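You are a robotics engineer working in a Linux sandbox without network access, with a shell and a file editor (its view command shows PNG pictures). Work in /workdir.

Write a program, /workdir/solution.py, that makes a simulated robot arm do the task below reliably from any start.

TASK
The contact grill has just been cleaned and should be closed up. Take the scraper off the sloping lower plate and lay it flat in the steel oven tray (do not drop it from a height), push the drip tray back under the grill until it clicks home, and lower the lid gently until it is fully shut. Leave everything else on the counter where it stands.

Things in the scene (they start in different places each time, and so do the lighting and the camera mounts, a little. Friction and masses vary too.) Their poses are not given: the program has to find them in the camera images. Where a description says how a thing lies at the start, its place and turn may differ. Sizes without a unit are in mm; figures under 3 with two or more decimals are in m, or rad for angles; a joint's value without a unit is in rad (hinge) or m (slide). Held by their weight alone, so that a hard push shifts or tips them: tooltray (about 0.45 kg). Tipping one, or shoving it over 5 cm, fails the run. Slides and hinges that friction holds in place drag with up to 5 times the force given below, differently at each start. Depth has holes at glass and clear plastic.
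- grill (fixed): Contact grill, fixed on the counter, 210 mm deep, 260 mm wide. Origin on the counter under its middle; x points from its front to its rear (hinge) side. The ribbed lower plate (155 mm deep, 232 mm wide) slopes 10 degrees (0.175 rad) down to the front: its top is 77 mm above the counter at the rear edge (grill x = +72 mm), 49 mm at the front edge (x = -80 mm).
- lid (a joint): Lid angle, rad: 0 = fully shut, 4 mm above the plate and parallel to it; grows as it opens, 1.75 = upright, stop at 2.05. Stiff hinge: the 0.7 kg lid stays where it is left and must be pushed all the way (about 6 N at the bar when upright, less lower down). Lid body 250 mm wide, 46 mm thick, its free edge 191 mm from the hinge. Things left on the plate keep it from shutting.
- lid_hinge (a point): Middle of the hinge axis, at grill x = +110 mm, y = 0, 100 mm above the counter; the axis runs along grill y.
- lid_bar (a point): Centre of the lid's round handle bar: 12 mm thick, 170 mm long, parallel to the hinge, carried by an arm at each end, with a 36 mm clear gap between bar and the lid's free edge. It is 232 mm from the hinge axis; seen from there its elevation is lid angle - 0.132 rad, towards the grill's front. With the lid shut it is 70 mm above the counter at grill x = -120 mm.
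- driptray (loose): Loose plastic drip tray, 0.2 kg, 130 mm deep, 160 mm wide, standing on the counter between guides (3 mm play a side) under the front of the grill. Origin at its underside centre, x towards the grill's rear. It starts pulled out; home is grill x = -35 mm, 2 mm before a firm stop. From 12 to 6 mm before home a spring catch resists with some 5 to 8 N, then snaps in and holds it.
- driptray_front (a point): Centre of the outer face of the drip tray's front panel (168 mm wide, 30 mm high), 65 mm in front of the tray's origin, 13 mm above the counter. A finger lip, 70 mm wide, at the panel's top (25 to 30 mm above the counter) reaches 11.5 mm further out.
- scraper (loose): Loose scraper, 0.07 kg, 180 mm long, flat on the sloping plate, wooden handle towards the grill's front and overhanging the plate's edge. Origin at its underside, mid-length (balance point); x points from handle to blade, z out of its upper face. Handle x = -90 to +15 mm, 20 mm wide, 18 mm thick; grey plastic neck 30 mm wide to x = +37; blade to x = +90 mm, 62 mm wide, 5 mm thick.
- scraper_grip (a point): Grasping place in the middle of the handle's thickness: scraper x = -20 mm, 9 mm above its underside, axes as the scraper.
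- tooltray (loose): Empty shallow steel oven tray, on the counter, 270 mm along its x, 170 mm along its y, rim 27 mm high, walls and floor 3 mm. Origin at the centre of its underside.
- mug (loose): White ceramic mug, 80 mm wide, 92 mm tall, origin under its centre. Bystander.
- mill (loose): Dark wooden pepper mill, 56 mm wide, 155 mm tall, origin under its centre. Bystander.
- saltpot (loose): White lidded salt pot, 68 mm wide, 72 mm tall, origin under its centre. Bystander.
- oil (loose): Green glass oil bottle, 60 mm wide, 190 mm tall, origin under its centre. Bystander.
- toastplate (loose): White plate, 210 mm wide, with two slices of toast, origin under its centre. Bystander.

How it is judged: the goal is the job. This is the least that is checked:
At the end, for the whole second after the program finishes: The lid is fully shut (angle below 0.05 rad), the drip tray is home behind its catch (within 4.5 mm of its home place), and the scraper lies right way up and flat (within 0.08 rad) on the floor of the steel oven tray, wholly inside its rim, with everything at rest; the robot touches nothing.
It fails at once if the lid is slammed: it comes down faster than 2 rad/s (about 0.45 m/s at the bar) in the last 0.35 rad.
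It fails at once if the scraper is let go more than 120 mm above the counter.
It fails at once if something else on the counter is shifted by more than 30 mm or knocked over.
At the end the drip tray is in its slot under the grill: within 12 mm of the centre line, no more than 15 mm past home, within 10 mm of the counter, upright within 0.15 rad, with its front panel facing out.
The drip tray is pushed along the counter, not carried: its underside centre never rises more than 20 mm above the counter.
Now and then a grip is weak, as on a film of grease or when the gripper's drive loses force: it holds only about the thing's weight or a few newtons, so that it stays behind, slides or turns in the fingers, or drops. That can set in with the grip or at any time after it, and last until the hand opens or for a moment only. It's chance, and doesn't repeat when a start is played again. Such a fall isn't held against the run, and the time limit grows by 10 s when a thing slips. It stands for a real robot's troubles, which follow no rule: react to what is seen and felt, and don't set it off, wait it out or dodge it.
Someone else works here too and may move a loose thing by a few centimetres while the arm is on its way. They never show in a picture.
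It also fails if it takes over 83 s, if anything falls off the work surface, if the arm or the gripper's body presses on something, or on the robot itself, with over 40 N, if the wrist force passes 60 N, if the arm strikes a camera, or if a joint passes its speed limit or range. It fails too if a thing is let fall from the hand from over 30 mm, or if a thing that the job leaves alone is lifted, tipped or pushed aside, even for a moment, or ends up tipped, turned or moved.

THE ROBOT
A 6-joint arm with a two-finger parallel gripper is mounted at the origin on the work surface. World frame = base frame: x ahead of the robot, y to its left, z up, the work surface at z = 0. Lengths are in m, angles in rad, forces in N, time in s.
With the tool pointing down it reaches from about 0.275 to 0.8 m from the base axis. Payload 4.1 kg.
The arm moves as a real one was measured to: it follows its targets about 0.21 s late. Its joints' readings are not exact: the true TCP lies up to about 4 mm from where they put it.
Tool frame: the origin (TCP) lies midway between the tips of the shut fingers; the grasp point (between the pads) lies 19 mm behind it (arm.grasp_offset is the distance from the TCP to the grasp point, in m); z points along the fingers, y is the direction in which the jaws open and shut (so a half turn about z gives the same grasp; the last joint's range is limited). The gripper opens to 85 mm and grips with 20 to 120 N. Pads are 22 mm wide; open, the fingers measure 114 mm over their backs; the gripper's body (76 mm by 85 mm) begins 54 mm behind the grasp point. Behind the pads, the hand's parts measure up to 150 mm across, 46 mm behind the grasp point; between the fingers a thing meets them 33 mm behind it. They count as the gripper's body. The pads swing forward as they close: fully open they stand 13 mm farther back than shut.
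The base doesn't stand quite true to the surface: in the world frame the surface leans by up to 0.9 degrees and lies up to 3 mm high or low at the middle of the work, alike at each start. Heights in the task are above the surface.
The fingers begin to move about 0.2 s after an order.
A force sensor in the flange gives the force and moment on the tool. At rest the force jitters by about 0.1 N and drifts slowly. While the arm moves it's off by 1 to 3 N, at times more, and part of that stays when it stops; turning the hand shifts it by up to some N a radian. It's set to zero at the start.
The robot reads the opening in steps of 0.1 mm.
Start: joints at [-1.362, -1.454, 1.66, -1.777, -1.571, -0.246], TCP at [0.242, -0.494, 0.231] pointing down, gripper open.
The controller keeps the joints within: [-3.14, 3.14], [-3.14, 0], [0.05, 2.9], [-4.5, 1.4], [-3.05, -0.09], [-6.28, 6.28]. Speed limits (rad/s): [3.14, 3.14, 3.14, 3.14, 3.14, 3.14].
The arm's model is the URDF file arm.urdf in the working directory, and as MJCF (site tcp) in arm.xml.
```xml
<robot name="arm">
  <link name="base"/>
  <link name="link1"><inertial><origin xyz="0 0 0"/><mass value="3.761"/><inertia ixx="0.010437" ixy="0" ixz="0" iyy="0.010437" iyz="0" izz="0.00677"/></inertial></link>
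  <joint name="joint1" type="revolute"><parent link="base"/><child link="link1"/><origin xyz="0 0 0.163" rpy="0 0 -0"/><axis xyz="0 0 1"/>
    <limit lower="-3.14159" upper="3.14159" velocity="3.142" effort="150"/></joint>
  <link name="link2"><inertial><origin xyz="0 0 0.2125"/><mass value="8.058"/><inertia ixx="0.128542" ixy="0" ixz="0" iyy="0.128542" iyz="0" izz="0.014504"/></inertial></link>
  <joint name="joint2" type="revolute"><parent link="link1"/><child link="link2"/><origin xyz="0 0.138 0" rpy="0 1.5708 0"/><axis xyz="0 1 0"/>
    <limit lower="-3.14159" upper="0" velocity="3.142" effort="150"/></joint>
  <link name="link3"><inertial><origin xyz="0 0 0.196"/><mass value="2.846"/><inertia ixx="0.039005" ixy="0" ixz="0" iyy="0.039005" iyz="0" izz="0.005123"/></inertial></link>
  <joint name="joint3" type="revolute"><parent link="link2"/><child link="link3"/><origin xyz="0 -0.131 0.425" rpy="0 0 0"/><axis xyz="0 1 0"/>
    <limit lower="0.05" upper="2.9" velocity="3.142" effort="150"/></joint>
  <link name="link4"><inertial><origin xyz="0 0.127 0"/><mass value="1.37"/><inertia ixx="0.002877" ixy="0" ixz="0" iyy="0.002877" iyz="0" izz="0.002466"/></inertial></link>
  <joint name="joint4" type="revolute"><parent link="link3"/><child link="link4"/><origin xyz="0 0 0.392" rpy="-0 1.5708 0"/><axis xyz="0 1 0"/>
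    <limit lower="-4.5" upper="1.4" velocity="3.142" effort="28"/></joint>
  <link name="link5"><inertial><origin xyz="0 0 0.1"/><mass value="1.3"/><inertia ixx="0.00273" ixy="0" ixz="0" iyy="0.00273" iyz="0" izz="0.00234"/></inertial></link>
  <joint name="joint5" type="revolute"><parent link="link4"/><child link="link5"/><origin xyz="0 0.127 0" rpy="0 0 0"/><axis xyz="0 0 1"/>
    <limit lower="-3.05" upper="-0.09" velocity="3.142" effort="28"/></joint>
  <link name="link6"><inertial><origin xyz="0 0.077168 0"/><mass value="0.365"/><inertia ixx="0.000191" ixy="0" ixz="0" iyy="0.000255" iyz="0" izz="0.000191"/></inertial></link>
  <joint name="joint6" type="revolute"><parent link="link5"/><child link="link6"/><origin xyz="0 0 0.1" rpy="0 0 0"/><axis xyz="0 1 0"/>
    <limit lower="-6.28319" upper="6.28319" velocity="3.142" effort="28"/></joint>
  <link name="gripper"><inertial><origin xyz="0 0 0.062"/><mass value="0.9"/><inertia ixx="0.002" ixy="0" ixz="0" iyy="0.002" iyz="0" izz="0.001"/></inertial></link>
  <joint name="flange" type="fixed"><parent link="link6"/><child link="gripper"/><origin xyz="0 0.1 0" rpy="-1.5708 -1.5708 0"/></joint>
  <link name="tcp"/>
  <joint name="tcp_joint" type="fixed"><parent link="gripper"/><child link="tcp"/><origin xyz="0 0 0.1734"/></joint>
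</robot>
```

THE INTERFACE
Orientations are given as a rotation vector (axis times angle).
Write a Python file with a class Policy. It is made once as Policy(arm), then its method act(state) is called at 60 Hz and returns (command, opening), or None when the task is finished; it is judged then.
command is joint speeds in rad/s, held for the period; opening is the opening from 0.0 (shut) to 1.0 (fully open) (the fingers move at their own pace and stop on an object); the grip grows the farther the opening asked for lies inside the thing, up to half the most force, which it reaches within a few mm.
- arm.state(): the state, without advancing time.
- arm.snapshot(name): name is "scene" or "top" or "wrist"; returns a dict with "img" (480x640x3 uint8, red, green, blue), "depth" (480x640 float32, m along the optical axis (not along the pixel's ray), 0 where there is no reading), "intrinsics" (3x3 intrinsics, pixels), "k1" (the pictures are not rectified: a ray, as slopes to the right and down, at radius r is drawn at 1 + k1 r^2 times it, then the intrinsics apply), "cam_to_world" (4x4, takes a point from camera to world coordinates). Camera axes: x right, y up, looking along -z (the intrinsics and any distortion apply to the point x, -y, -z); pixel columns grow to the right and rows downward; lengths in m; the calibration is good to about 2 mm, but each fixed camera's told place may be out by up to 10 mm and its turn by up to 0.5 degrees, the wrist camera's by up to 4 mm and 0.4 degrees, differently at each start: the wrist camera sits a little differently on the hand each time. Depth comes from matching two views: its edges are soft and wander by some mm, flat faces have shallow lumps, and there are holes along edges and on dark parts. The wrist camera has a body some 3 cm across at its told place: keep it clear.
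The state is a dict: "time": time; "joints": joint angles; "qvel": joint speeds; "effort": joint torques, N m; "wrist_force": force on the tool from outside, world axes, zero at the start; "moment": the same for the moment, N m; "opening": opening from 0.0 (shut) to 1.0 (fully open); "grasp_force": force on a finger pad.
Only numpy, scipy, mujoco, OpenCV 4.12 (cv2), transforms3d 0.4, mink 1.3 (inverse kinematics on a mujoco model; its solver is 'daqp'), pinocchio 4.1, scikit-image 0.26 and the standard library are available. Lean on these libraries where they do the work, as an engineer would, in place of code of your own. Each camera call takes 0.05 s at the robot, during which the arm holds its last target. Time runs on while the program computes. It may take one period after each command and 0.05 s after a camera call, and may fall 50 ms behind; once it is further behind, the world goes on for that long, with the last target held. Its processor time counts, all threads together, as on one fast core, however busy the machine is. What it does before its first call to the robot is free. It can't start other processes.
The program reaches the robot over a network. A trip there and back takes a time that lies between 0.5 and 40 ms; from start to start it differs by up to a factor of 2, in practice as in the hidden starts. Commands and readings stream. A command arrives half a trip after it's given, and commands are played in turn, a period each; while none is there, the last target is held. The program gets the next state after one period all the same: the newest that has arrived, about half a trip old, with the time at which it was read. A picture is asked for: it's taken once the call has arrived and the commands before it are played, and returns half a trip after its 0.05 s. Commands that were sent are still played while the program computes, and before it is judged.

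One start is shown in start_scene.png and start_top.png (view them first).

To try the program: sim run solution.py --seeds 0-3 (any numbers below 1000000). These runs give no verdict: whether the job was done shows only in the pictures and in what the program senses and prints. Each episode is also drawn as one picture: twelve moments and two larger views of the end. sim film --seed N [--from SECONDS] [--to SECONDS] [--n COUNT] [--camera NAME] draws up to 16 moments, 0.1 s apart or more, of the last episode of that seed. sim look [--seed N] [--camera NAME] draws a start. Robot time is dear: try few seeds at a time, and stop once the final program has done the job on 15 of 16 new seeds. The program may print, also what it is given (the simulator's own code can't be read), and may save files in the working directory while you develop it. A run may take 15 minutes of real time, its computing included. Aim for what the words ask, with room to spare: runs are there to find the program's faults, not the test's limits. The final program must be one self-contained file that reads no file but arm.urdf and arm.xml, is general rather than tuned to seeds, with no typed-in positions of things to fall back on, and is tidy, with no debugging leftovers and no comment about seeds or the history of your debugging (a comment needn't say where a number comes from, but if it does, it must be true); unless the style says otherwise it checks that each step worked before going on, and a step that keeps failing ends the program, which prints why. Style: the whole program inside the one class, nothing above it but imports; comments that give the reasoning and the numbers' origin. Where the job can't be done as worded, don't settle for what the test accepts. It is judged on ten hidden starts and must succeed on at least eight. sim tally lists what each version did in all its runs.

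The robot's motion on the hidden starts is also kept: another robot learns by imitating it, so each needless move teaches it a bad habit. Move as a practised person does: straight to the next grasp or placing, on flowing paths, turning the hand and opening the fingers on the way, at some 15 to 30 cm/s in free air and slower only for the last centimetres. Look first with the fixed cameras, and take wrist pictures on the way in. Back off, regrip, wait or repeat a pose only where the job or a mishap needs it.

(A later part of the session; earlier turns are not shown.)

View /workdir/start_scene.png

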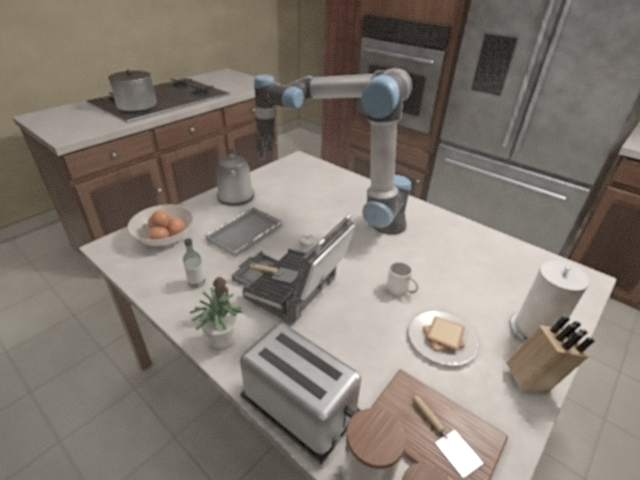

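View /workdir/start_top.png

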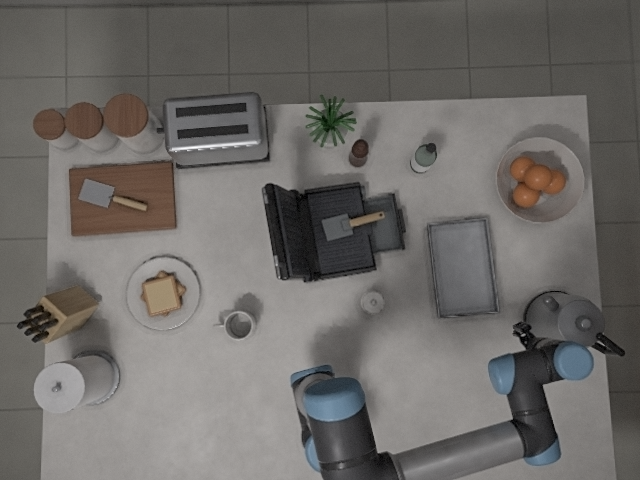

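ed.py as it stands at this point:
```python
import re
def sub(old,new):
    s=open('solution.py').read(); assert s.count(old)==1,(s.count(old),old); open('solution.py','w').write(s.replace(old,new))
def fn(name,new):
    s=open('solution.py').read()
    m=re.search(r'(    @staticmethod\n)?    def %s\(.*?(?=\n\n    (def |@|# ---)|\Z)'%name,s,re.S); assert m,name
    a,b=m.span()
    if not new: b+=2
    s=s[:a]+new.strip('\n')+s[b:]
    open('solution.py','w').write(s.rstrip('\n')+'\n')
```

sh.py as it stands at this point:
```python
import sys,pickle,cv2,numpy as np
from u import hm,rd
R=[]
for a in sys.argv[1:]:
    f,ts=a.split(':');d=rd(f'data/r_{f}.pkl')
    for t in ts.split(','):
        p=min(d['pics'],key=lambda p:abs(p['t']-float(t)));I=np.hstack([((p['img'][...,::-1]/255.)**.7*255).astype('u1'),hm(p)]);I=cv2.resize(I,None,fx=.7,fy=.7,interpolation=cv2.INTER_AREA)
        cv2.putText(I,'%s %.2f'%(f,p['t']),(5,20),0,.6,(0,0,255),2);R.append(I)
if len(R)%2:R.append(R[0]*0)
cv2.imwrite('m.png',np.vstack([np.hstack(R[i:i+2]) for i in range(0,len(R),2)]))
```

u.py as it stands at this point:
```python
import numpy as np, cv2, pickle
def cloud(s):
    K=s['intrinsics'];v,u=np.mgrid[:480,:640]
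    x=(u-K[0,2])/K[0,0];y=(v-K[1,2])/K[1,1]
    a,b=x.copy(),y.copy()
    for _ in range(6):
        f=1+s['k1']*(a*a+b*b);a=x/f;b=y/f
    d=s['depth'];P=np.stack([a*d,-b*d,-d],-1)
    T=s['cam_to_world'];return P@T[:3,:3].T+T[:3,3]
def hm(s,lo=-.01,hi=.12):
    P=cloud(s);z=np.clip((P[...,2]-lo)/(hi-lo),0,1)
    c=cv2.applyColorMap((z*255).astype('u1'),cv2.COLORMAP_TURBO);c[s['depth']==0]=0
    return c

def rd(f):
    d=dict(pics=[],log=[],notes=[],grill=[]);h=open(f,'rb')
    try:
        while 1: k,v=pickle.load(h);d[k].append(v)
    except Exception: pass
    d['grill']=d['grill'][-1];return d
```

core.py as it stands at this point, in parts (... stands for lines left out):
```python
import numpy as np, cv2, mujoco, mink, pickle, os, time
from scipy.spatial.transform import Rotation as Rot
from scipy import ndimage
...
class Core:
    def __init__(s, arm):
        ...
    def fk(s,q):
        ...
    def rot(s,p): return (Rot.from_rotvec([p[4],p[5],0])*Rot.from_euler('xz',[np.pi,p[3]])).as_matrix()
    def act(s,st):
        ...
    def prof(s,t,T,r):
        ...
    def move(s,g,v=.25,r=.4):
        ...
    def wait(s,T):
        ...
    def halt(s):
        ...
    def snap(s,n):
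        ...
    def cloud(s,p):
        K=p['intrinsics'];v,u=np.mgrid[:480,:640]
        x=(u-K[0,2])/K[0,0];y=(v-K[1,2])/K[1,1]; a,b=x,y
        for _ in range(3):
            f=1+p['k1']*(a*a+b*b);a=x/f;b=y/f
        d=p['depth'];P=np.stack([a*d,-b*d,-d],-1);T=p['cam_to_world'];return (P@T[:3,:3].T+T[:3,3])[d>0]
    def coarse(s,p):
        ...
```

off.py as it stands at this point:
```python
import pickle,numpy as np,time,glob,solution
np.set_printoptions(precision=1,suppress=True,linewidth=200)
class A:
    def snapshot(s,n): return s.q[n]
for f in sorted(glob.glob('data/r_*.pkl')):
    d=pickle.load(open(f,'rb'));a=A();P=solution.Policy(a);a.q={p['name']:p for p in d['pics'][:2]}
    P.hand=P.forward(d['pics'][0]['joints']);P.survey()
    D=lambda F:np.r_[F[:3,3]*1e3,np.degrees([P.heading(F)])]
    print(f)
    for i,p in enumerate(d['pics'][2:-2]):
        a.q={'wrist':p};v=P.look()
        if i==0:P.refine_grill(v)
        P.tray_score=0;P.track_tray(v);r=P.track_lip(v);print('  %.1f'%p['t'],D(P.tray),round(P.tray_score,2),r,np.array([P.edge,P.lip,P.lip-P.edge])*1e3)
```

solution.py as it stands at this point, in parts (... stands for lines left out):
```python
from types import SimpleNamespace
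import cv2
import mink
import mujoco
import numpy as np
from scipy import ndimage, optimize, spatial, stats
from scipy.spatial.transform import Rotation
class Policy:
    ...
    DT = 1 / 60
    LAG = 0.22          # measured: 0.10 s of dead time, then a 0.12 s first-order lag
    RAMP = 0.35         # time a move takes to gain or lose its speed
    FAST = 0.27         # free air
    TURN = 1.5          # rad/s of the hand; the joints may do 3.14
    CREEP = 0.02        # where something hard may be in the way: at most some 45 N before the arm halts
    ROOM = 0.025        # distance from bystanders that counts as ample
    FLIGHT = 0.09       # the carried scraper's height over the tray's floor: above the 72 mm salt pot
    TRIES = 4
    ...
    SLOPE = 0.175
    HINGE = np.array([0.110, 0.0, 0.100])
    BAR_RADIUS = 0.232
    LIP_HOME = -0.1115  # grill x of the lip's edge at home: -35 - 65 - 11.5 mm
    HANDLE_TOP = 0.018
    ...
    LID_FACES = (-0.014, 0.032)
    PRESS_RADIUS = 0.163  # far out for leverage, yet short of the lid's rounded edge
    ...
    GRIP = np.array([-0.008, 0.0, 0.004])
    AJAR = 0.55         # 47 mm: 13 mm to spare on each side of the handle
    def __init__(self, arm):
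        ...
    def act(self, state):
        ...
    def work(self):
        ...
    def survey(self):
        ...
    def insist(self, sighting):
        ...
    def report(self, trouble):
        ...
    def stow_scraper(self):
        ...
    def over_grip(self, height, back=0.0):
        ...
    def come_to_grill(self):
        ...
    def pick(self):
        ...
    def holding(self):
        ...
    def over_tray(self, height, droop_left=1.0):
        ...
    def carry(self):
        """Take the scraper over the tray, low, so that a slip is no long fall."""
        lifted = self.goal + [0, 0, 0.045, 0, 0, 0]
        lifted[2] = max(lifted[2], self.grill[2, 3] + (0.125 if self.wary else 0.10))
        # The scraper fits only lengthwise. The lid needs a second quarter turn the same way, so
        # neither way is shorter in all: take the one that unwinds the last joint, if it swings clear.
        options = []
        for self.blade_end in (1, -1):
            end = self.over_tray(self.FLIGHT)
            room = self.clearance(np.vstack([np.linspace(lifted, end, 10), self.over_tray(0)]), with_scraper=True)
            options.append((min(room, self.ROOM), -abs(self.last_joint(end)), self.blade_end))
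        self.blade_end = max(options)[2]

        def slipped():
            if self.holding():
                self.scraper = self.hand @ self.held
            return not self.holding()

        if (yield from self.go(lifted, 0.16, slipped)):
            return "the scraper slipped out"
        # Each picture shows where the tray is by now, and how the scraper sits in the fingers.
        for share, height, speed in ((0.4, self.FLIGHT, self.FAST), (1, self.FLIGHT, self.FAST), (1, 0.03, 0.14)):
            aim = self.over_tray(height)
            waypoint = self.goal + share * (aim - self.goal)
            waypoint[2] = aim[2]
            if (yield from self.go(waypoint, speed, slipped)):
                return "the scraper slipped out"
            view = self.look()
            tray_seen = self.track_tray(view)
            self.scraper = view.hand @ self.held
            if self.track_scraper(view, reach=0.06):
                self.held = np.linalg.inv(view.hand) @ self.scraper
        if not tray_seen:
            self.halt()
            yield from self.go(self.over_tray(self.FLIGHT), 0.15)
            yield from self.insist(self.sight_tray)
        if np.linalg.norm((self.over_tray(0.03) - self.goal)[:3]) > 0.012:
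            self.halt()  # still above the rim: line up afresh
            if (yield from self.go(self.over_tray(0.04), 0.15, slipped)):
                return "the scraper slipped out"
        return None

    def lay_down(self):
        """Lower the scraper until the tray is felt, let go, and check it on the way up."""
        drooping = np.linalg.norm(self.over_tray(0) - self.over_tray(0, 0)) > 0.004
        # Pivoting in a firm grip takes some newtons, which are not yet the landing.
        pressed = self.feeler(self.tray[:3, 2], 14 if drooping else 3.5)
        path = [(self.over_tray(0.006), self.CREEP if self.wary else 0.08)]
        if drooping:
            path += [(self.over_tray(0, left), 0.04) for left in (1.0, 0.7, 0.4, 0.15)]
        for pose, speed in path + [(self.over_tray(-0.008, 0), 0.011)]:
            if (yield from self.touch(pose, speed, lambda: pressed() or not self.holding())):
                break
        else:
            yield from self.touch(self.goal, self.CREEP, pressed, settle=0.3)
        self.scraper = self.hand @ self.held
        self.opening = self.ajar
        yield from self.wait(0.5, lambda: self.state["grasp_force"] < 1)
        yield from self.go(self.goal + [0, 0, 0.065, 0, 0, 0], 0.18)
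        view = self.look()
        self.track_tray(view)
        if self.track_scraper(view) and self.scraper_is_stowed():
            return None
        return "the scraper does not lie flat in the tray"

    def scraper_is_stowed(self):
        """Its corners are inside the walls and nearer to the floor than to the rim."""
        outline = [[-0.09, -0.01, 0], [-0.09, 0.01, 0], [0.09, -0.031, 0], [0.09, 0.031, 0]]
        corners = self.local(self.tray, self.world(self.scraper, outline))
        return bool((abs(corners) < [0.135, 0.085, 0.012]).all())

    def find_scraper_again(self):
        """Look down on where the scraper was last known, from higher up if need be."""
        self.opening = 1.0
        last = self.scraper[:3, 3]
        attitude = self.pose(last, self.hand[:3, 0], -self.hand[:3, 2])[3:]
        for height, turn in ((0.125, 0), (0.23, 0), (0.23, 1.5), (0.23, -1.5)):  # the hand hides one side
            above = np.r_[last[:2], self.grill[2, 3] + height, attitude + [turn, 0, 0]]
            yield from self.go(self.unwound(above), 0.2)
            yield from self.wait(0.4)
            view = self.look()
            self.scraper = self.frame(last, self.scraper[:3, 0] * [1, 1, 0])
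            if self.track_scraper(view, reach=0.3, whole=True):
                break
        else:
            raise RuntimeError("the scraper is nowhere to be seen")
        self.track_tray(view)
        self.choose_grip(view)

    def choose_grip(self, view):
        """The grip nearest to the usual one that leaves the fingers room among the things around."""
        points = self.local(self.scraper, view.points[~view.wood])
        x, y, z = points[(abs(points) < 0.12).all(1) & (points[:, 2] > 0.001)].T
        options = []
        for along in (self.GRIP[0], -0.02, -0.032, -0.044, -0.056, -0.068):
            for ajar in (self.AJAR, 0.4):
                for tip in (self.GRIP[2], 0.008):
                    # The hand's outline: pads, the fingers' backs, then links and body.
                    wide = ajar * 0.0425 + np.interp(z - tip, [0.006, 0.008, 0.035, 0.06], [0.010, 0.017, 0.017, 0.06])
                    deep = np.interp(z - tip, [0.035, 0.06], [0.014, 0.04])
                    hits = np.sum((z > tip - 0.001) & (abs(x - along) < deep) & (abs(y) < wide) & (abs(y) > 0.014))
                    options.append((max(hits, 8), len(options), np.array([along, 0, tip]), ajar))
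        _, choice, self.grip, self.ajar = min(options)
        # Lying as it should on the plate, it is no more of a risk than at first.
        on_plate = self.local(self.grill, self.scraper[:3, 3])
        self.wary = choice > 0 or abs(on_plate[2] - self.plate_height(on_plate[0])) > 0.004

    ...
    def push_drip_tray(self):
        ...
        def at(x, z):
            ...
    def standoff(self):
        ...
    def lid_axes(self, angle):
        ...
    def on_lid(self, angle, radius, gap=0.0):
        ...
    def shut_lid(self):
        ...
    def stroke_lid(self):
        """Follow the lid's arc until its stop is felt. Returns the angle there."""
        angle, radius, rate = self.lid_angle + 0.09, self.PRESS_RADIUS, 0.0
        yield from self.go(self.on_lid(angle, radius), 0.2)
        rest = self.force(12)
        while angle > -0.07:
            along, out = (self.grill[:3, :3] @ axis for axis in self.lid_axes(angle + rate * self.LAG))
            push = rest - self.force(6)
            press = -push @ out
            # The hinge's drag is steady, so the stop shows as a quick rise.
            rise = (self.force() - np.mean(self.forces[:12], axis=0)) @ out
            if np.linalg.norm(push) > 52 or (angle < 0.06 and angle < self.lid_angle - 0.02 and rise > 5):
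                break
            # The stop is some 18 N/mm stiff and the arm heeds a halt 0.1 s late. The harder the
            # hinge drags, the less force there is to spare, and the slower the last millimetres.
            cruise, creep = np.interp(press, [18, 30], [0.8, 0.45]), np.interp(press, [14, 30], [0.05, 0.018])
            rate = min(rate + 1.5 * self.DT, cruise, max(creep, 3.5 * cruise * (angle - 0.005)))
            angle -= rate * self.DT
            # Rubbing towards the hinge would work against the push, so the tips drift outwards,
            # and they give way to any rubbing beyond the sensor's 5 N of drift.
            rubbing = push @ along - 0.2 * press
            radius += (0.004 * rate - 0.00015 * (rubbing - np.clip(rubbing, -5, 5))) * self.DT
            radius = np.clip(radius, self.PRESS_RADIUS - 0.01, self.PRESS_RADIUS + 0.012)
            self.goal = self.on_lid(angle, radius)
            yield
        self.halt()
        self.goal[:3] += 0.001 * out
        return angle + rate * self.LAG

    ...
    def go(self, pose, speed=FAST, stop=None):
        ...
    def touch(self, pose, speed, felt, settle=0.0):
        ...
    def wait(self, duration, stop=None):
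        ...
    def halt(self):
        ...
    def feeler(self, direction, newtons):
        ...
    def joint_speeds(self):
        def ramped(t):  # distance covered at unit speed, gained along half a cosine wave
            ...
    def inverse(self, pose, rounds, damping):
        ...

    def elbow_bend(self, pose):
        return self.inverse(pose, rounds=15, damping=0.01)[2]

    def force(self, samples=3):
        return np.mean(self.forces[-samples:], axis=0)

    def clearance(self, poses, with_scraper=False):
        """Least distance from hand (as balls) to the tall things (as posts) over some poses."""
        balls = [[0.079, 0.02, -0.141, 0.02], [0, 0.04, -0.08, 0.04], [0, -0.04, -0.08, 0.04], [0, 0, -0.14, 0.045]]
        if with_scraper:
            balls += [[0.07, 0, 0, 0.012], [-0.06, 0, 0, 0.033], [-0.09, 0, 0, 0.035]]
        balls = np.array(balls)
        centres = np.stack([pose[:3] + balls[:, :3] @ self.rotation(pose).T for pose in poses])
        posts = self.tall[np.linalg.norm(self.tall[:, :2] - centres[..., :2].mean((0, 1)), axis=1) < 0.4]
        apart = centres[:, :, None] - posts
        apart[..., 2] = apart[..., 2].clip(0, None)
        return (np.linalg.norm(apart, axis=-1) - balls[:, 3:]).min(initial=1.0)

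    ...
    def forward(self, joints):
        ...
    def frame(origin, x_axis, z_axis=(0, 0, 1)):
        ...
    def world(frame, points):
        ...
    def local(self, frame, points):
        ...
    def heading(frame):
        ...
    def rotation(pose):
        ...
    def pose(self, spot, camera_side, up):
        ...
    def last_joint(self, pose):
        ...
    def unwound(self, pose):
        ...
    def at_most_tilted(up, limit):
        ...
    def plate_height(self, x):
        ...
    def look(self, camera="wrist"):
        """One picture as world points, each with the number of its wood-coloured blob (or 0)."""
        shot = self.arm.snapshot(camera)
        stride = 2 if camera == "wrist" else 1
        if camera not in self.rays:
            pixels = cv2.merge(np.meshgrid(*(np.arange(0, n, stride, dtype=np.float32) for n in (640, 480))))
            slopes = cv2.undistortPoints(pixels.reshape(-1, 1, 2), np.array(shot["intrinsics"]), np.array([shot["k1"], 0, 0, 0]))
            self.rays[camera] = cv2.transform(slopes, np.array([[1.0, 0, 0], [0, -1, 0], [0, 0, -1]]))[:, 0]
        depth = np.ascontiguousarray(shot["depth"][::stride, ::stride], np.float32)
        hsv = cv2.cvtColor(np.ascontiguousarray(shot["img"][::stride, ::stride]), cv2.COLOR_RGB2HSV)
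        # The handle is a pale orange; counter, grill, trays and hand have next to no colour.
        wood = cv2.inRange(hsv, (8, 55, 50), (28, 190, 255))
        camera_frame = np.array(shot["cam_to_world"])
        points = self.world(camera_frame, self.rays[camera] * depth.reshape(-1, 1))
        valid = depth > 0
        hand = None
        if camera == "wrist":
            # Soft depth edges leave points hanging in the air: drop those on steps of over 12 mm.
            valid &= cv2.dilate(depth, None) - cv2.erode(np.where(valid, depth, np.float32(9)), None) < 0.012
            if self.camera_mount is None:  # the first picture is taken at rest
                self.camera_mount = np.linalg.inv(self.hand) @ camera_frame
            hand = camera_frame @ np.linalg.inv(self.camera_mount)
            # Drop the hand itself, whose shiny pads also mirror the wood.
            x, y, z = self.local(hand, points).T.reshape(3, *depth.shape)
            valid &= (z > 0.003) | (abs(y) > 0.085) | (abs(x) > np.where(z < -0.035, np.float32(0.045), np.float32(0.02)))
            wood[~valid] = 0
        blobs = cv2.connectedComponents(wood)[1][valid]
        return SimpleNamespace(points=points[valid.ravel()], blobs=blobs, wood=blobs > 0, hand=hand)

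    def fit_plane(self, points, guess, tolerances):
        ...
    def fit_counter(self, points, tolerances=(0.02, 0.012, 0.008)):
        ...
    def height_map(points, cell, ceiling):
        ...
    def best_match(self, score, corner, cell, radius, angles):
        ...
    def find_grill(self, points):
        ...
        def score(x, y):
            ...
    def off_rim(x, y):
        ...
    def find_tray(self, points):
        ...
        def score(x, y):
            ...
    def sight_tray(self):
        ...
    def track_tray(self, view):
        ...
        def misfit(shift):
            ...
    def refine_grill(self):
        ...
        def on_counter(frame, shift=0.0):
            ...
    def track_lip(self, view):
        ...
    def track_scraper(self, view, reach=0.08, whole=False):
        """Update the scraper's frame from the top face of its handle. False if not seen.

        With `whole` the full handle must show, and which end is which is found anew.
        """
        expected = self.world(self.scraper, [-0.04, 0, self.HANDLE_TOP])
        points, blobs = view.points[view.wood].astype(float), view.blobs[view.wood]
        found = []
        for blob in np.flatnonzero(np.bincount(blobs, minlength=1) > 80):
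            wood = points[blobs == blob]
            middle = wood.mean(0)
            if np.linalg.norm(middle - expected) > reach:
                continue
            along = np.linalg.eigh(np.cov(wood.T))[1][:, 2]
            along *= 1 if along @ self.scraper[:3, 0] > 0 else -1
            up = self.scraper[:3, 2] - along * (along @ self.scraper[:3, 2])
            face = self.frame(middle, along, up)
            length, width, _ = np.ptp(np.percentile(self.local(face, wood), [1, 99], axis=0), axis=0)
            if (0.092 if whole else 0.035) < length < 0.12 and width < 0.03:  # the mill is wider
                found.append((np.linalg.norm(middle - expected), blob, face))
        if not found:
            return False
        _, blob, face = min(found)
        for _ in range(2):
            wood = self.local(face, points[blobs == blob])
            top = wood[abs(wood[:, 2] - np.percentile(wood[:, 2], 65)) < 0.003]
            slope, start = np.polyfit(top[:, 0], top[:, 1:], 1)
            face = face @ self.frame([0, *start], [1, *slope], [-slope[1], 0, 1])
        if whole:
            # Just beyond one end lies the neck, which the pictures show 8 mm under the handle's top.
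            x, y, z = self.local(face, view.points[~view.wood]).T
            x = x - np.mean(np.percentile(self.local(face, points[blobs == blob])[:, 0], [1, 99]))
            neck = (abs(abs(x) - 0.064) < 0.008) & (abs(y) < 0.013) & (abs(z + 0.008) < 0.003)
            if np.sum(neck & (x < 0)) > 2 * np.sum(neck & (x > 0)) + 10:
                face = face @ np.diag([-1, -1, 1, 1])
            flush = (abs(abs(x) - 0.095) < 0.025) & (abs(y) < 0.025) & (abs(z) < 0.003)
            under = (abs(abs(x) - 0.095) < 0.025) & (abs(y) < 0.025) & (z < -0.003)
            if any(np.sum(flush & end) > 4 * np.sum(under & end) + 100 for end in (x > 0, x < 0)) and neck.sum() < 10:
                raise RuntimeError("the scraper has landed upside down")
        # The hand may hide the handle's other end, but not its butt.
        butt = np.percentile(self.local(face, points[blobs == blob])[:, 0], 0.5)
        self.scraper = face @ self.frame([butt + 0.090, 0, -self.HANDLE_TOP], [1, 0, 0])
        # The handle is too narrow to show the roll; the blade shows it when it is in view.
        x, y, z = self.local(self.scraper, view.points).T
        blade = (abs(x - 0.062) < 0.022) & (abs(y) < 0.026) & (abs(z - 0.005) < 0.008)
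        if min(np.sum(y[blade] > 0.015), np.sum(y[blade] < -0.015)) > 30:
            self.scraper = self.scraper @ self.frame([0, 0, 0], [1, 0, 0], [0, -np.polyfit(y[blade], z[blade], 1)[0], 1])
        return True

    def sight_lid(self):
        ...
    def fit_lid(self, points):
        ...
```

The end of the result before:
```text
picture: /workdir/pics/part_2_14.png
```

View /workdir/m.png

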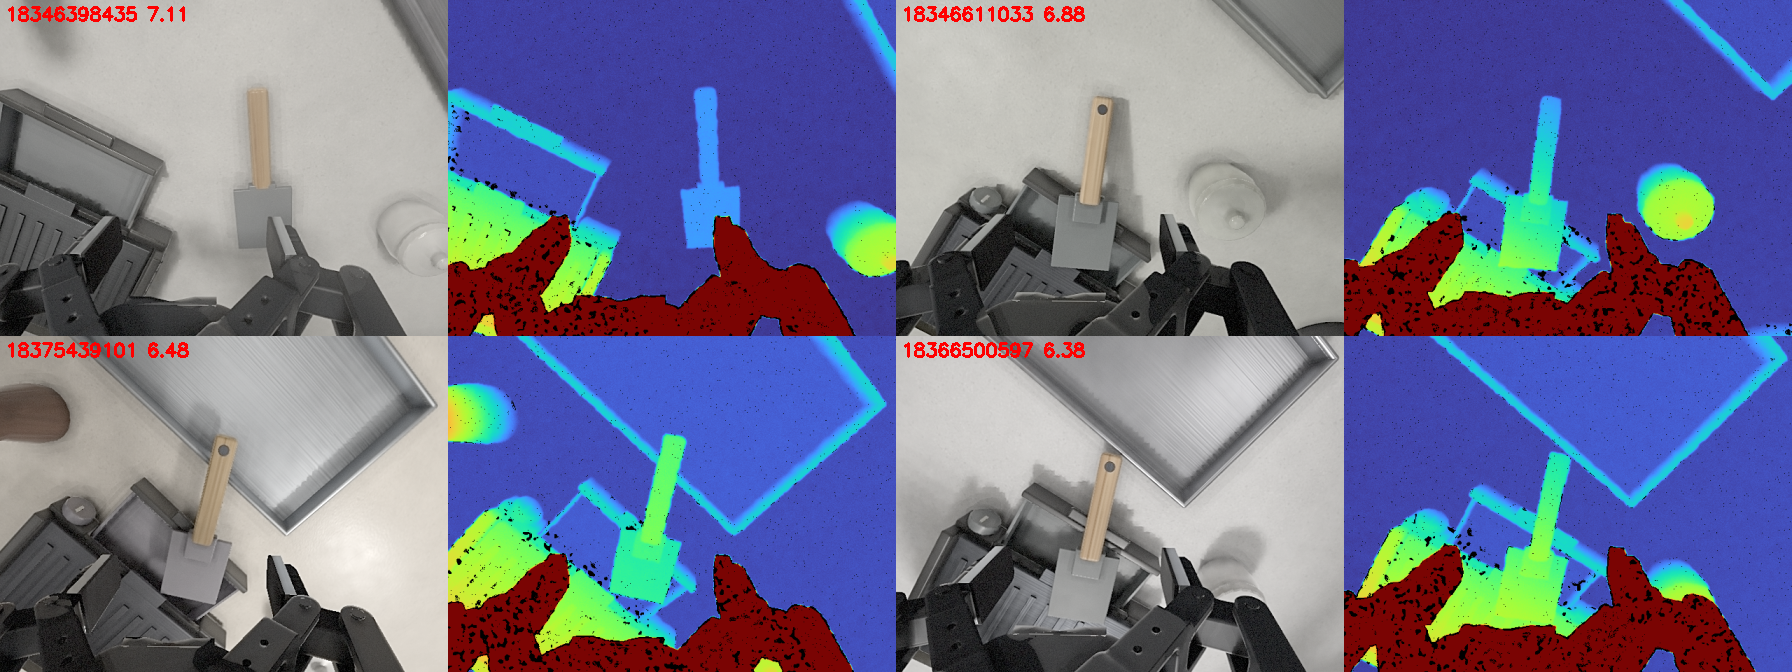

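```bash
cd /workdir; cat > e10.py <<'E'
from ed import *
sub("self.grill[2, 3] + (0.125 if self.wary else 0.10))","self.grill[2, 3] + self.FLIGHT + 0.01)")
sub('''        if (yield from self.go(lifted, 0.16, slipped)):
''','''        # From an unplanned place it rises right clear before it swings.
        if (yield from self.go(lifted, 0.16, slipped)) or (yield from self.wait(0.25 * self.wary, slipped)):
''')
sub('''        on_plate = self.local(self.grill, self.scraper[:3, 3])
        self.wary = choice > 0 or abs(on_plate[2] - self.plate_height(on_plate[0])) > 0.004
''','''        x, _, z = self.local(self.grill, self.scraper[:3, 3])
        self.wary = bool(choice > 0 or x < -0.08 or abs(z - self.plate_height(x)) > 0.004)
''')
E
python e10.py; cat > inj_turn.py <<'E'
class Policy(Policy):
    t0=None;n=0;GRIP=np.array([-0.045,0,0.004]);T=float(np.random.default_rng().uniform(0.0,.9));mode=int(np.random.default_rng().integers(2))
    def act(s,st):
        r=super().act(st)
        if r is None: return r
        if s.t0 is None and hasattr(s,'held'): s.t0=st['time'];print('inject weak at',round(s.t0+s.T,2),'mode',s.mode)
        if s.t0 is not None and 0<st['time']-s.t0-s.T<(.5,9)[s.mode] and r[1]==0 and s.phase()[:3] in('car','lay') and s.grip[0]==-.045: return r[0],0.2335
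        return r
    def track_scraper(s,v,*a,**k):
        r=super().track_scraper(v,*a,**k);s.n+=1
        if s.n<3: s.scraper=s.scraper@s.frame([.01,.02,0],[1,.1,0])
        return r
    def standoff(s):
        s.k=getattr(s,'k',0)+1
        return super().standoff() if s.lip>s.lip0+.012 else (-.008,.014)[s.mode]
    def track_lip(s,v):
        r=super().track_lip(v);s.lip0=getattr(s,'lip0',s.lip);return r
    def shut_lid(s):
        yield
E
rm data/r_*; python mk.py v inj_turn.py && sim run dbg.py --seeds 8,9,11,12 | grep -v -E "track_tray|^      [GTS]|survey|fit_lid|refine|drawn"
```

```text
seed 8: ran (16.02 s, 0.71 s of it while the program computed)
  peaks (forces smoothed over 0.04 s; joint_speed as a share of its limit): {'wrist_N': 19.6, 'joint_speed': 0.55}; upsets: ['tooltray was moved 16 mm at 6.7 s']
  printed:
    data/r_18454475620.pkl
    2.97 track_scraper (4ms) True 515.4 8.4 54.3 yaw 108.5 pitch 10.0 roll -0.3 | in hand 101.5 -6.2 -140.1 yaw 3.0 pitch 0.9 roll 0.7
    2.97 track_lip (4ms) True out 77.4 lip -189.1 top 29.8 standoff 14.0
    3.40 track_scraper (4ms) True 515.6 9.2 54.7 yaw 108.6 pitch 10.1 roll -0.3 | in hand 64.3 17.2 -96.4 yaw 3.4 pitch 0.3 roll 0.6
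    3.77 track_scraper (4ms) True 537.3 4.0 52.5 yaw 102.4 pitch 10.0 roll 1.0 | in hand 37.7 -14.6 -53.2 yaw -5.1 pitch 0.0 roll 0.4
    4.13 track_scraper (0ms) True 537.2 4.0 52.6 yaw 102.7 pitch 10.0 roll 1.0 | in hand 38.7 -12.5 -50.0 yaw -4.1 pitch 0.1 roll 0.4
    4.52 track_scraper (4ms) True 537.5 3.9 52.7 yaw 102.5 pitch 10.0 roll 1.0 | in hand 44.4 -1.4 -45.0 yaw -0.4 pitch 0.0 roll 0.1
    inject weak at 5.5 mode 1
    6.21 track_scraper (1ms) False 534.6 -18.3 95.2 yaw 109.2 pitch 9.3 roll -0.1 | in hand 45.0 0.0 -4.3 yaw -0.0 pitch 0.0 roll 0.0
    6.89 track_scraper (0ms) False 520.6 -196.0 93.8 yaw 156.7 pitch 2.6 roll -2.7 | in hand 45.0 0.0 -4.3 yaw -0.0 pitch 0.0 roll 0.0
    7.38 track_scraper (0ms) False 525.4 -309.2 79.9 yaw -174.5 pitch 0.3 roll -0.2 | in hand 45.0 0.0 -4.3 yaw -0.0 pitch 0.0 roll 0.0
    9.26 track_scraper (3ms) False 531.7 -312.0 2.9 yaw -170.9 pitch 0.3 roll 0.0 | in hand 44.9 0.1 -12.8 yaw -0.0 pitch -0.0 roll 0.0
    9.3 s: the scraper does not lie flat in the tray
    10.07 track_scraper (4ms) True 530.4 -311.8 2.2 yaw -170.3 pitch 0.2 roll 0.2 | in hand 6.4 -0.9 -115.1 yaw 0.5 pitch -0.0 roll 0.2
    10.07 choose_grip (8ms) None (array([-0.045,  0.   ,  0.004]), 0.55, True)
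    10.76 track_lip (0ms) True out 76.6 lip -188.1 top 29.7 standoff 14.0
    11.14 track_lip (4ms) True out 78.2 lip -187.8 top 30.2 standoff 14.0
    14.63 track_lip (0ms) True out -3.9 lip -106.3 top 30.1 standoff 22.0
    Done: scraper in the oven tray, drip tray home, lid shut.
seed 9: ran (16.28 s, 0.78 s of it while the program computed)
  peaks (forces smoothed over 0.04 s; joint_speed as a share of its limit): {'wrist_N': 18.3, 'joint_speed': 0.39}; upsets: ['tooltray was moved 22 mm at 6.6 s']
  printed:
    data/r_18454580582.pkl
    2.80 track_scraper (4ms) True 472.0 -86.9 53.0 yaw 122.5 pitch 9.2 roll -2.7 | in hand 89.2 7.3 -134.4 yaw 5.3 pitch 0.6 roll 0.2
    2.80 track_lip (4ms) True out 80.5 lip -192.5 top 29.6 standoff 14.0
    3.22 track_scraper (4ms) True 471.9 -86.0 53.4 yaw 123.0 pitch 9.4 roll -2.9 | in hand 61.0 29.8 -90.2 yaw 5.2 pitch 0.2 roll 0.1
    3.59 track_scraper (4ms) True 494.4 -86.5 52.1 yaw 117.1 pitch 9.7 roll -1.5 | in hand 37.0 -10.7 -52.0 yaw -4.1 pitch 0.2 roll 0.4
    3.92 track_scraper (5ms) True 494.4 -86.6 52.1 yaw 116.9 pitch 9.7 roll -1.8 | in hand 37.7 -10.5 -48.4 yaw -3.9 pitch 0.2 roll -0.0
    4.30 track_scraper (8ms) True 494.6 -86.9 52.0 yaw 117.1 pitch 9.6 roll -1.8 | in hand 43.9 -1.0 -45.0 yaw -0.4 pitch -0.1 roll -0.3
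    inject weak at 5.79 mode 1
    6.02 track_scraper (4ms) False 485.4 -119.2 96.9 yaw 122.9 pitch 8.4 roll -2.5 | in hand 45.0 0.0 -4.3 yaw 0.0 pitch -0.0 roll 0.0
    6.78 track_scraper (4ms) False 434.5 -318.9 95.4 yaw 156.7 pitch 1.9 roll -2.3 | in hand 45.0 0.0 -4.3 yaw 0.0 pitch -0.0 roll 0.0
    7.29 track_scraper (0ms) False 408.0 -431.4 79.0 yaw 174.3 pitch -0.0 roll 0.1 | in hand 45.0 0.0 -4.3 yaw 0.0 pitch -0.0 roll 0.0
    9.18 track_scraper (0ms) False 393.6 -449.8 3.1 yaw 175.0 pitch -0.1 roll 0.3 | in hand 44.9 0.1 -13.6 yaw 0.0 pitch -0.0 roll 0.0
    9.2 s: the scraper does not lie flat in the tray
    9.97 track_scraper (12ms) True 391.3 -450.3 2.7 yaw 173.8 pitch -0.2 roll 0.1 | in hand 8.7 -0.3 -113.7 yaw -1.3 pitch -0.1 roll -0.2
    9.97 choose_grip (8ms) None (array([-0.045,  0.   ,  0.004]), 0.55, True)
    11.08 track_lip (0ms) True out 80.8 lip -192.3 top 30.0 standoff 14.0
    11.46 track_lip (0ms) True out 80.2 lip -191.8 top 30.0 standoff 14.0
    14.91 track_lip (0ms) True out -5.1 lip -106.3 top 30.2 standoff 22.0
    Done: scraper in the oven tray, drip tray home, lid shut.
seed 11: ran (13.89 s, 0.83 s of it while the program computed)
  peaks (forces smoothed over 0.04 s; joint_speed as a share of its limit): {'wrist_N': 19.0, 'joint_speed': 0.52}
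  printed:
    data/r_18454450805.pkl
    3.04 track_scraper (4ms) True 529.6 -2.1 55.2 yaw 93.1 pitch 9.6 roll -2.3 | in hand 105.6 -11.6 -135.7 yaw 0.7 pitch 0.9 roll 0.7
    3.04 track_lip (4ms) True out 43.3 lip -155.8 top 29.6 standoff 14.0
    3.36 track_scraper (4ms) True 529.9 -2.0 54.7 yaw 92.9 pitch 9.4 roll -2.5 | in hand 67.6 7.1 -97.9 yaw 1.9 pitch 0.1 roll 0.7
    3.75 track_scraper (4ms) True 549.6 -13.0 53.5 yaw 87.0 pitch 9.8 roll -1.3 | in hand 36.9 -17.3 -52.1 yaw -5.4 pitch 0.0 roll 0.3
    4.12 track_scraper (4ms) True 549.5 -13.1 53.7 yaw 87.2 pitch 9.8 roll -1.5 | in hand 38.3 -13.9 -49.0 yaw -4.1 pitch 0.1 roll 0.0
    4.49 track_scraper (4ms) True 549.9 -13.6 53.7 yaw 87.3 pitch 9.8 roll -1.5 | in hand 43.9 -1.7 -44.8 yaw -0.2 pitch 0.1 roll -0.1
    inject weak at 6.22 mode 1
    6.21 track_scraper (4ms) False 551.7 -39.8 96.3 yaw 98.9 pitch 8.3 roll -3.0 | in hand 45.0 0.0 -4.3 yaw 0.0 pitch 0.0 roll 0.0
    7.00 track_scraper (0ms) False 572.0 -207.2 91.7 yaw 159.3 pitch 0.7 roll -2.9 | in hand 45.0 0.0 -4.3 yaw 0.0 pitch 0.0 roll 0.0
    7.47 track_scraper (4ms) False 595.7 -298.1 79.7 yaw -171.4 pitch 0.2 roll -0.2 | in hand 45.0 0.0 -4.3 yaw 0.0 pitch 0.0 roll 0.0
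    8.36 track_scraper (4ms) True 602.8 -308.3 1.8 yaw -168.7 pitch 0.2 roll 0.0 | in hand 38.9 2.0 -62.3 yaw 0.2 pitch -0.1 roll 0.0
    9.22 track_lip (4ms) True out 44.4 lip -159.6 top 28.9 standoff 14.0
    9.60 track_lip (4ms) True out 45.1 lip -158.7 top 28.8 standoff 14.0
    12.52 track_lip (4ms) True out -3.4 lip -110.2 top 28.7 standoff 22.0
    Done: scraper in the oven tray, drip tray home, lid shut.
seed 12: ran (16.99 s, 0.82 s of it while the program computed)
  peaks (forces smoothed over 0.04 s; joint_speed as a share of its limit): {'wrist_N': 20.46, 'joint_speed': 0.56}
  printed:
    data/r_18454631238.pkl
    3.33 track_scraper (4ms) True 522.9 102.3 54.8 yaw 86.0 pitch 9.8 roll -1.0 | in hand 94.9 10.1 -123.0 yaw 1.3 pitch 0.2 roll 0.5
    3.33 track_lip (4ms) True out 45.9 lip -157.9 top 29.9 standoff -8.0
    3.67 track_scraper (4ms) True 523.2 103.1 55.1 yaw 85.6 pitch 10.0 roll -0.9 | in hand 56.9 22.5 -90.9 yaw 2.4 pitch -0.2 roll 0.6
    4.06 track_scraper (8ms) True 540.9 89.2 53.3 yaw 79.4 pitch 10.0 roll 0.1 | in hand 33.5 -12.1 -49.3 yaw -5.6 pitch 0.0 roll 0.2
    4.42 track_scraper (3ms) True 540.7 89.1 53.3 yaw 79.5 pitch 10.1 roll 0.6 | in hand 35.4 -10.7 -47.1 yaw -4.7 pitch 0.1 roll 0.6
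    4.80 track_scraper (4ms) True 540.4 89.1 53.2 yaw 79.6 pitch 9.8 roll 0.6 | in hand 43.9 -0.6 -45.0 yaw -0.3 pitch -0.2 roll 0.5
    inject weak at 5.91 mode 0
    6.56 track_scraper (0ms) False 539.3 57.8 98.1 yaw 90.6 pitch 8.7 roll -1.2 | in hand 45.0 0.0 -4.3 yaw 0.0 pitch -0.0 roll 0.0
    7.35 track_scraper (4ms) False 539.8 -148.3 94.0 yaw 151.6 pitch 1.0 roll -2.9 | in hand 45.0 0.0 -4.3 yaw 0.0 pitch -0.0 roll 0.0
    7.85 track_scraper (0ms) False 554.1 -258.7 80.8 yaw -178.9 pitch -0.2 roll -0.2 | in hand 45.0 0.0 -4.3 yaw 0.0 pitch -0.0 roll 0.0
    8.78 track_scraper (4ms) True 563.8 -265.7 4.5 yaw -176.2 pitch 0.2 roll 0.1 | in hand 39.9 -0.5 -57.0 yaw -0.0 pitch 0.4 roll 0.0
    9.87 track_lip (4ms) True out 45.5 lip -153.9 top 31.1 standoff -8.0
    10.24 track_lip (0ms) True out 45.5 lip -154.1 top 30.7 standoff -8.0
    12.65 track_lip (0ms) True out 24.1 lip -132.9 top 30.6 standoff 22.0
    12.7 s: the drip tray is still 24 mm out
    12.88 track_lip (2ms) True out 24.3 lip -132.7 top 30.6 standoff 22.0
    13.26 track_lip (4ms) True out 24.1 lip -132.7 top 30.4 standoff 22.0
    15.60 track_lip (4ms) True out -4.8 lip -104.1 top 30.8 standoff 22.0
    Done: scraper in the oven tray, drip tray home, lid shut.
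4 run
```

```bash
cd /workdir; python pl.py data/r_18454631238.pkl 4 16; mv m.png m2.png; python sh.py 18454631238:6.56,7.85 18454450805:7.0,7.47
```

View /workdir/m.png

View /workdir/m2.png

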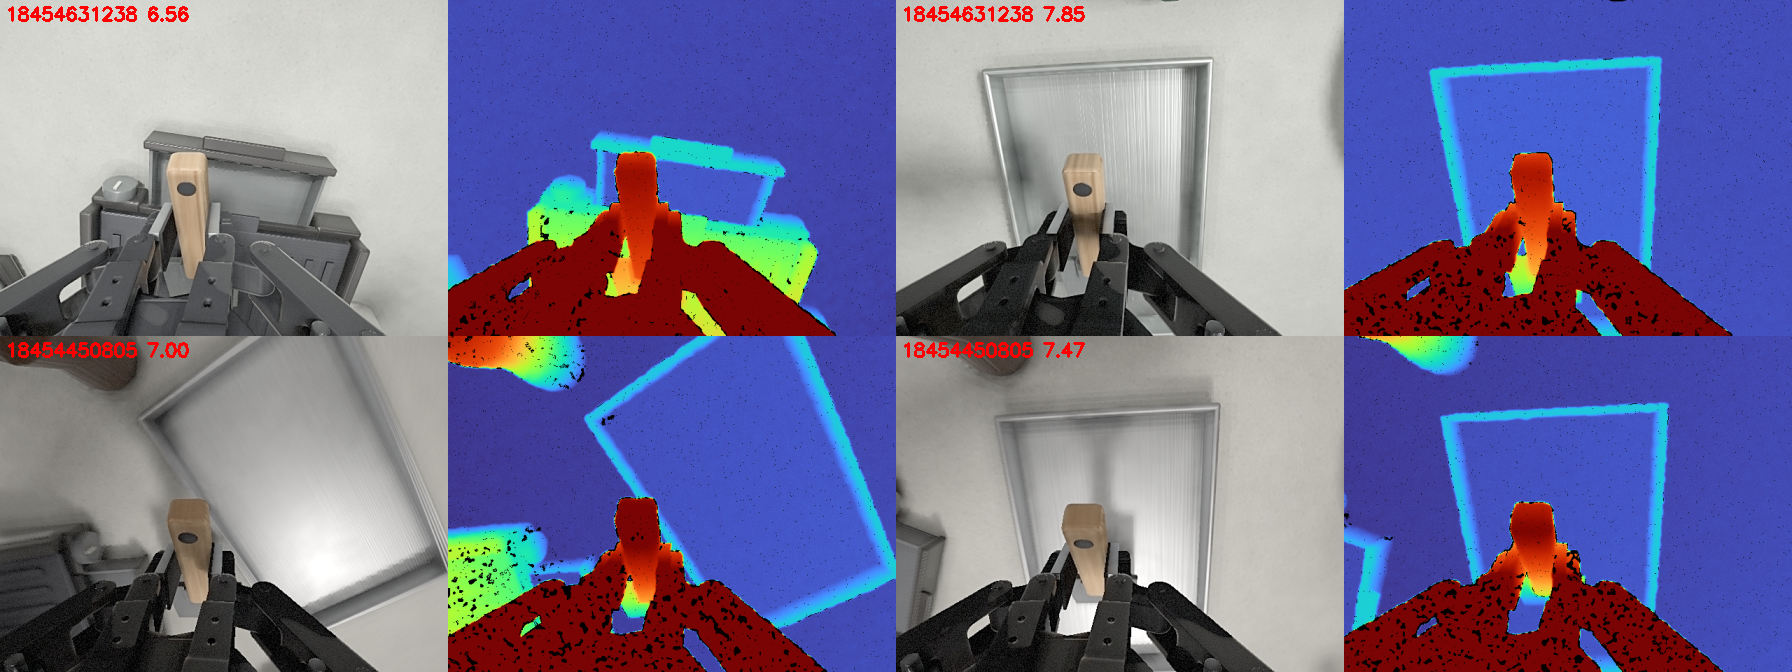

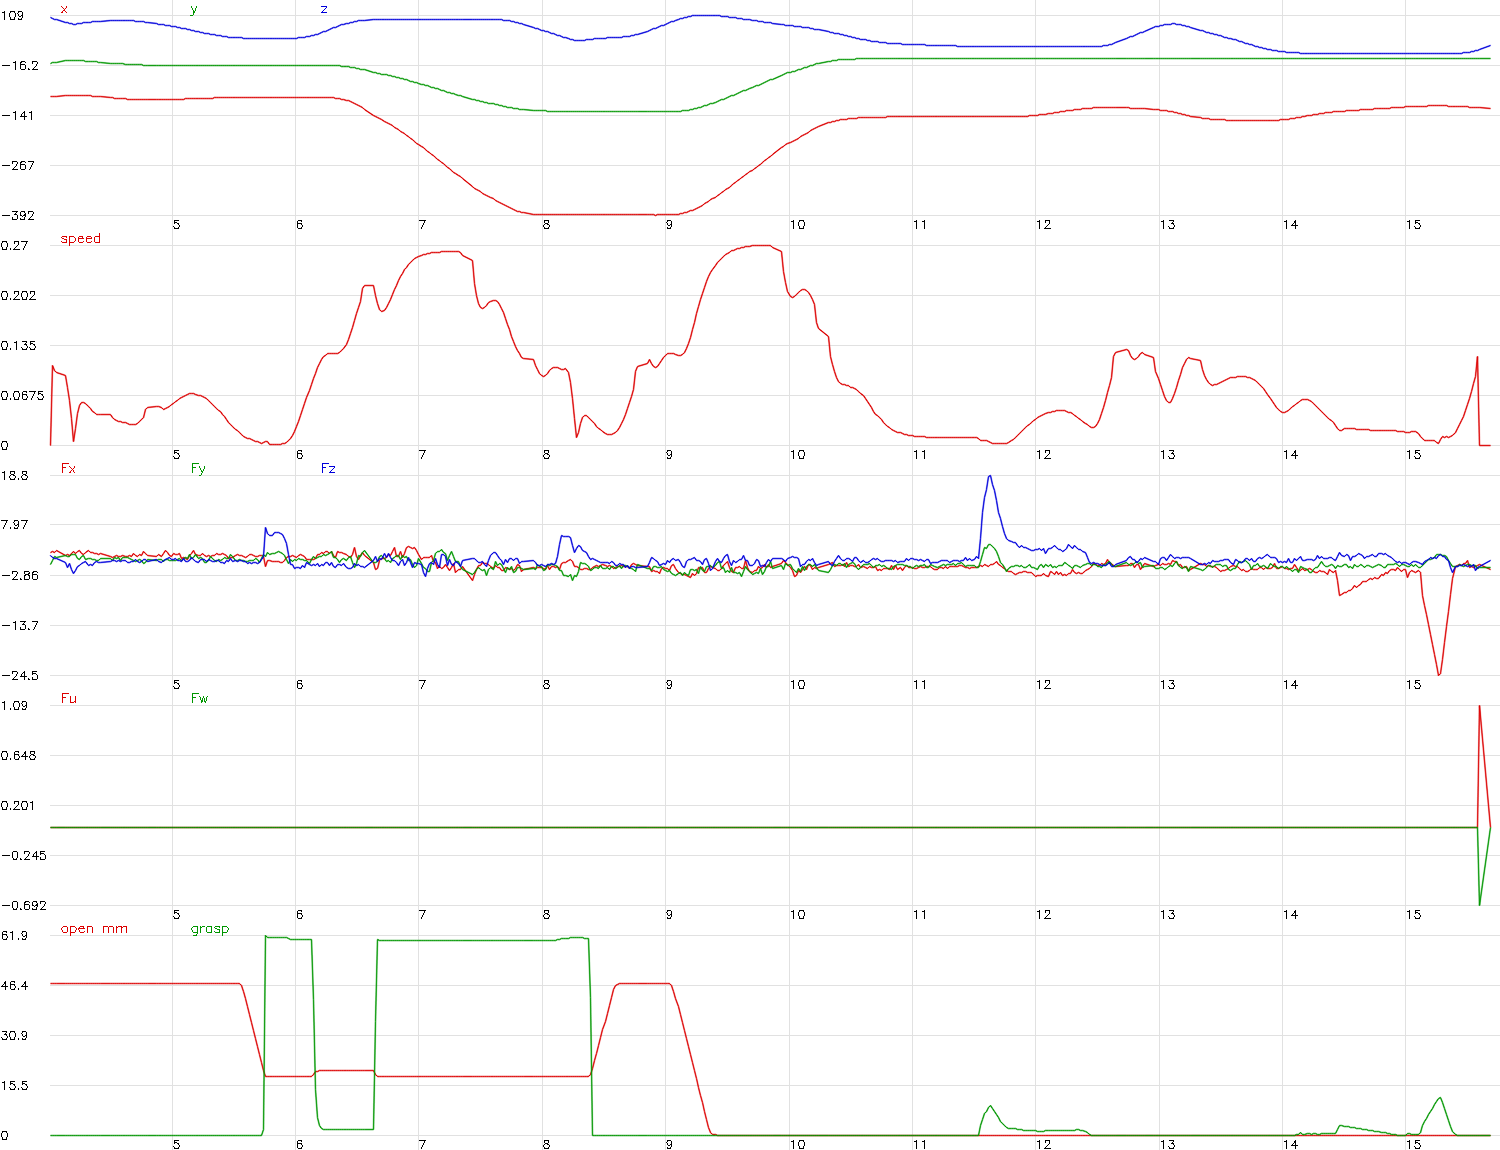

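```bash
cd /workdir; cat > e11.py <<'E'
from ed import *
fn('lay_down','''
    def lay_down(self):
        """Lower the scraper until the tray is felt, let go, and check it on the way up."""
        for _ in range(self.TRIES):
            if (yield from self.lower()):
                break
            self.report("the scraper met something above the tray's floor")
            yield from self.go(self.over_tray(self.FLIGHT), 0.15)
            yield from self.wait(0.3)
            yield from self.insist(self.sight_tray)
        else:
            raise RuntimeError("something is in the way in the oven tray")
        self.scraper = self.hand @ self.held
        self.opening = self.ajar
        yield from self.wait(0.5, lambda: self.state["grasp_force"] < 1)
        yield from self.go(self.goal + [0, 0, 0.065, 0, 0, 0], 0.18)
        view = self.look()
        self.track_tray(view)
        if self.track_scraper(view) and self.scraper_is_stowed():
            return None
        return "the scraper does not lie flat in the tray"

    def lower(self):
        """Down to the tray's floor. False if the scraper is still in the hand and too high to let go."""
        flat = self.over_tray(0, droop_left=0)
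        blocked = self.feeler(self.tray[:3, 2], 16)

        def low():
            return self.hand[2, 3] < flat[2] + 0.008

        def landed():
            # A drooping scraper takes a steady 6 N or so to pivot; the landing is a rise on top of that.
            return blocked() or not self.holding() or (low() and self.force_rise() @ self.tray[:3, 2] > 3)

        path = [(self.over_tray(0.006), self.CREEP if self.wary else 0.08, 0)]
        if np.linalg.norm(self.over_tray(0) - flat) > 0.004:
            path += [(self.over_tray(0.005, left), 0.05, 0) for left in (0.7, 0.35, 0.0)]
        for pose, speed, settle in path + [(self.over_tray(-0.008, droop_left=0), 0.011, 0.3)]:
            if (yield from self.touch(pose, speed, landed, settle)):
                break
        return low() or not self.holding()
''')
sub('''            rise = (self.force() - np.mean(self.forces[:12], axis=0)) @ out
''','''            rise = self.force_rise() @ out
''')
sub('''    def clearance(''','''    def force_rise(self):
        """The force now less that of 0.3 to 0.5 s ago."""
        return self.force() - np.mean(self.forces[:12], axis=0)

    def clearance(''')
sub('''            valid &= (z > 0.003) | (abs(y) > 0.085) | (abs(x) > np.where(z < -0.035, np.float32(0.045), np.float32(0.02)))
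''','''            x, y = abs(x), abs(y)
            fingers = (z < 0.003) & (x < 0.018) & (y > self.state["opening"] * 0.0425 - 0.005)
            valid &= ~((fingers | ((z < -0.04) & (x < np.where(z < -0.06, 0.045, 0.025)))) & (y < 0.085))
''')
sub("        for _ in range(2):\n            wood = self.local(face","        for _ in range(3):\n            wood = self.local(face")
E
python e11.py; cat > off3.py <<'E'
import numpy as np,glob,solution,sys
from u import rd
np.set_printoptions(precision=1,suppress=True,linewidth=200)
class A:
    def snapshot(s,n): return s.q
for f in sorted(glob.glob('data/r_*.pkl')):
    d=rd(f);a=A();P=solution.Policy(a);a.q=d['pics'][0];P.hand=P.forward(a.q['joints']);P.state={'opening':1};P.look();print(f)
    for p in d['pics'][3:13]:
        a.q=p;P.state=min(d['log'],key=lambda l:abs(l[1]['time']-p['t']))[1];v=P.look();P.scraper=p['mem']['scraper'].copy();held=P.holding()
        if held:P.scraper=v.hand@p['mem']['held']
        r=P.track_scraper(v,reach=.06 if held else .08);F=np.diag([-1,1,-1,1])@np.linalg.inv(v.hand)@P.scraper
        print('  %.2f'%p['t'],held,r,F[:3,3]*1e3,np.degrees([P.heading(F),np.arcsin(F[2,0]),np.arcsin(F[2,1])]))
E
python off3.py
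```

```text
data/r_18454450805.pkl
  3.36 False True [ 56.3 -12.2 -98.1] [-3.8  0.1  0.7]
  3.75 False True [ 36.9 -17.3 -52.1] [-5.4  0.   0.3]
  4.12 False True [ 38.3 -13.9 -49. ] [-4.1  0.1  0. ]
  4.49 False True [ 43.9  -1.7 -44.8] [-0.2  0.1 -0.1]
  6.21 True True [44.7 -3.6 -4.4] [-4.3  0.3  0. ]
  7.00 True True [ 31.8  -0.8 -25.6] [ -2.4 -30.1  -0.1]
  7.47 True True [ 28.8  -0.5 -28.7] [ -2.2 -35.   -0.1]
  8.36 False True [ 38.9   2.  -62.3] [ 0.2 -0.1  0. ]
  9.22 False True [-37.6  92.1 -91.5] [14.  -0.2  0.4]
  9.60 False True [-63.3 157.5 -70.5] [27.5 -0.3 -0.2]
data/r_18454475620.pkl
  3.40 False True [ 53.5  -2.3 -96.6] [-2.3  0.2  0.6]
  3.77 False True [ 37.7 -14.7 -53.2] [-5.1  0.   0.4]
  4.13 False True [ 38.7 -12.5 -50. ] [-4.1  0.1  0.4]
  4.52 False True [ 44.4  -1.4 -45. ] [-0.4  0.   0.1]
  6.21 True True [43.9 -4.2 -4.1] [-2.9  0.   0. ]
  6.89 True True [ 90.  -20.8  -5.8] [-13.9  -1.2   0. ]
  7.38 True True [44.2 -4.5 -4.2] [-3.1 -0.1  0. ]
  9.26 False True [ 44.2  -0.8 -12.9] [0.  0.1 0. ]
  10.07 False True [   6.4   -0.8 -115.1] [ 0.5 -0.   0.2]
  10.76 True False [45.   0.  -4.3] [-0.  0.  0.]
data/r_18454580582.pkl
  3.22 False True [ 50.9   9.9 -90.3] [-0.5  0.2  0.1]
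  3.59 False True [ 37.  -10.7 -52. ] [-4.1  0.2  0.4]
  3.92 False True [ 37.7 -10.5 -48.4] [-3.9  0.2 -0. ]
  4.30 False True [ 43.9  -1.  -45. ] [-0.4 -0.1 -0.3]
  6.02 True True [45.  -3.5 -4.1] [-4.4  0.3  0. ]
  6.78 True True [44.9 -3.6 -4.4] [-4.5 -0.1  0. ]
  7.29 True True [45.2 -3.4 -4.4] [-4.1 -0.2  0. ]
  9.18 False True [ 45.2   0.9 -13.8] [-1.2  0.   0. ]
  9.97 False True [   8.7   -0.2 -113.7] [-1.3 -0.1 -0.2]
  11.08 False True [131.2 125.5 -86.5] [-14.3   0.1  -0.2]
data/r_18454631238.pkl
  3.67 False True [ 45.7   3.1 -91.1] [-3.3 -0.2  0.6]
  4.06 False True [ 33.5 -12.1 -49.3] [-5.6  0.   0.2]
  4.42 False True [ 35.4 -10.7 -47.1] [-4.7  0.1  0.6]
  4.80 False True [ 43.9  -0.6 -45. ] [-0.3 -0.2  0.5]
  6.56 True True [ 36.2  -3.1 -20. ] [ -3.2 -19.7  -0.1]
  7.35 True True [ 35.6  -3.4 -21.1] [ -3.3 -20.8  -0.1]
  7.85 True True [ 71.5  -9.9 -36.2] [ -8.3 -21.8   0. ]
  8.78 False True [ 39.9  -0.5 -57. ] [-0.   0.4  0. ]
  9.87 False True [-28.4 161.9 -84.7] [ 8.2  0.3 -0.2]
  10.24 False False [-78.2 231.9 -67. ] [11.3  0.4  0. ]
```

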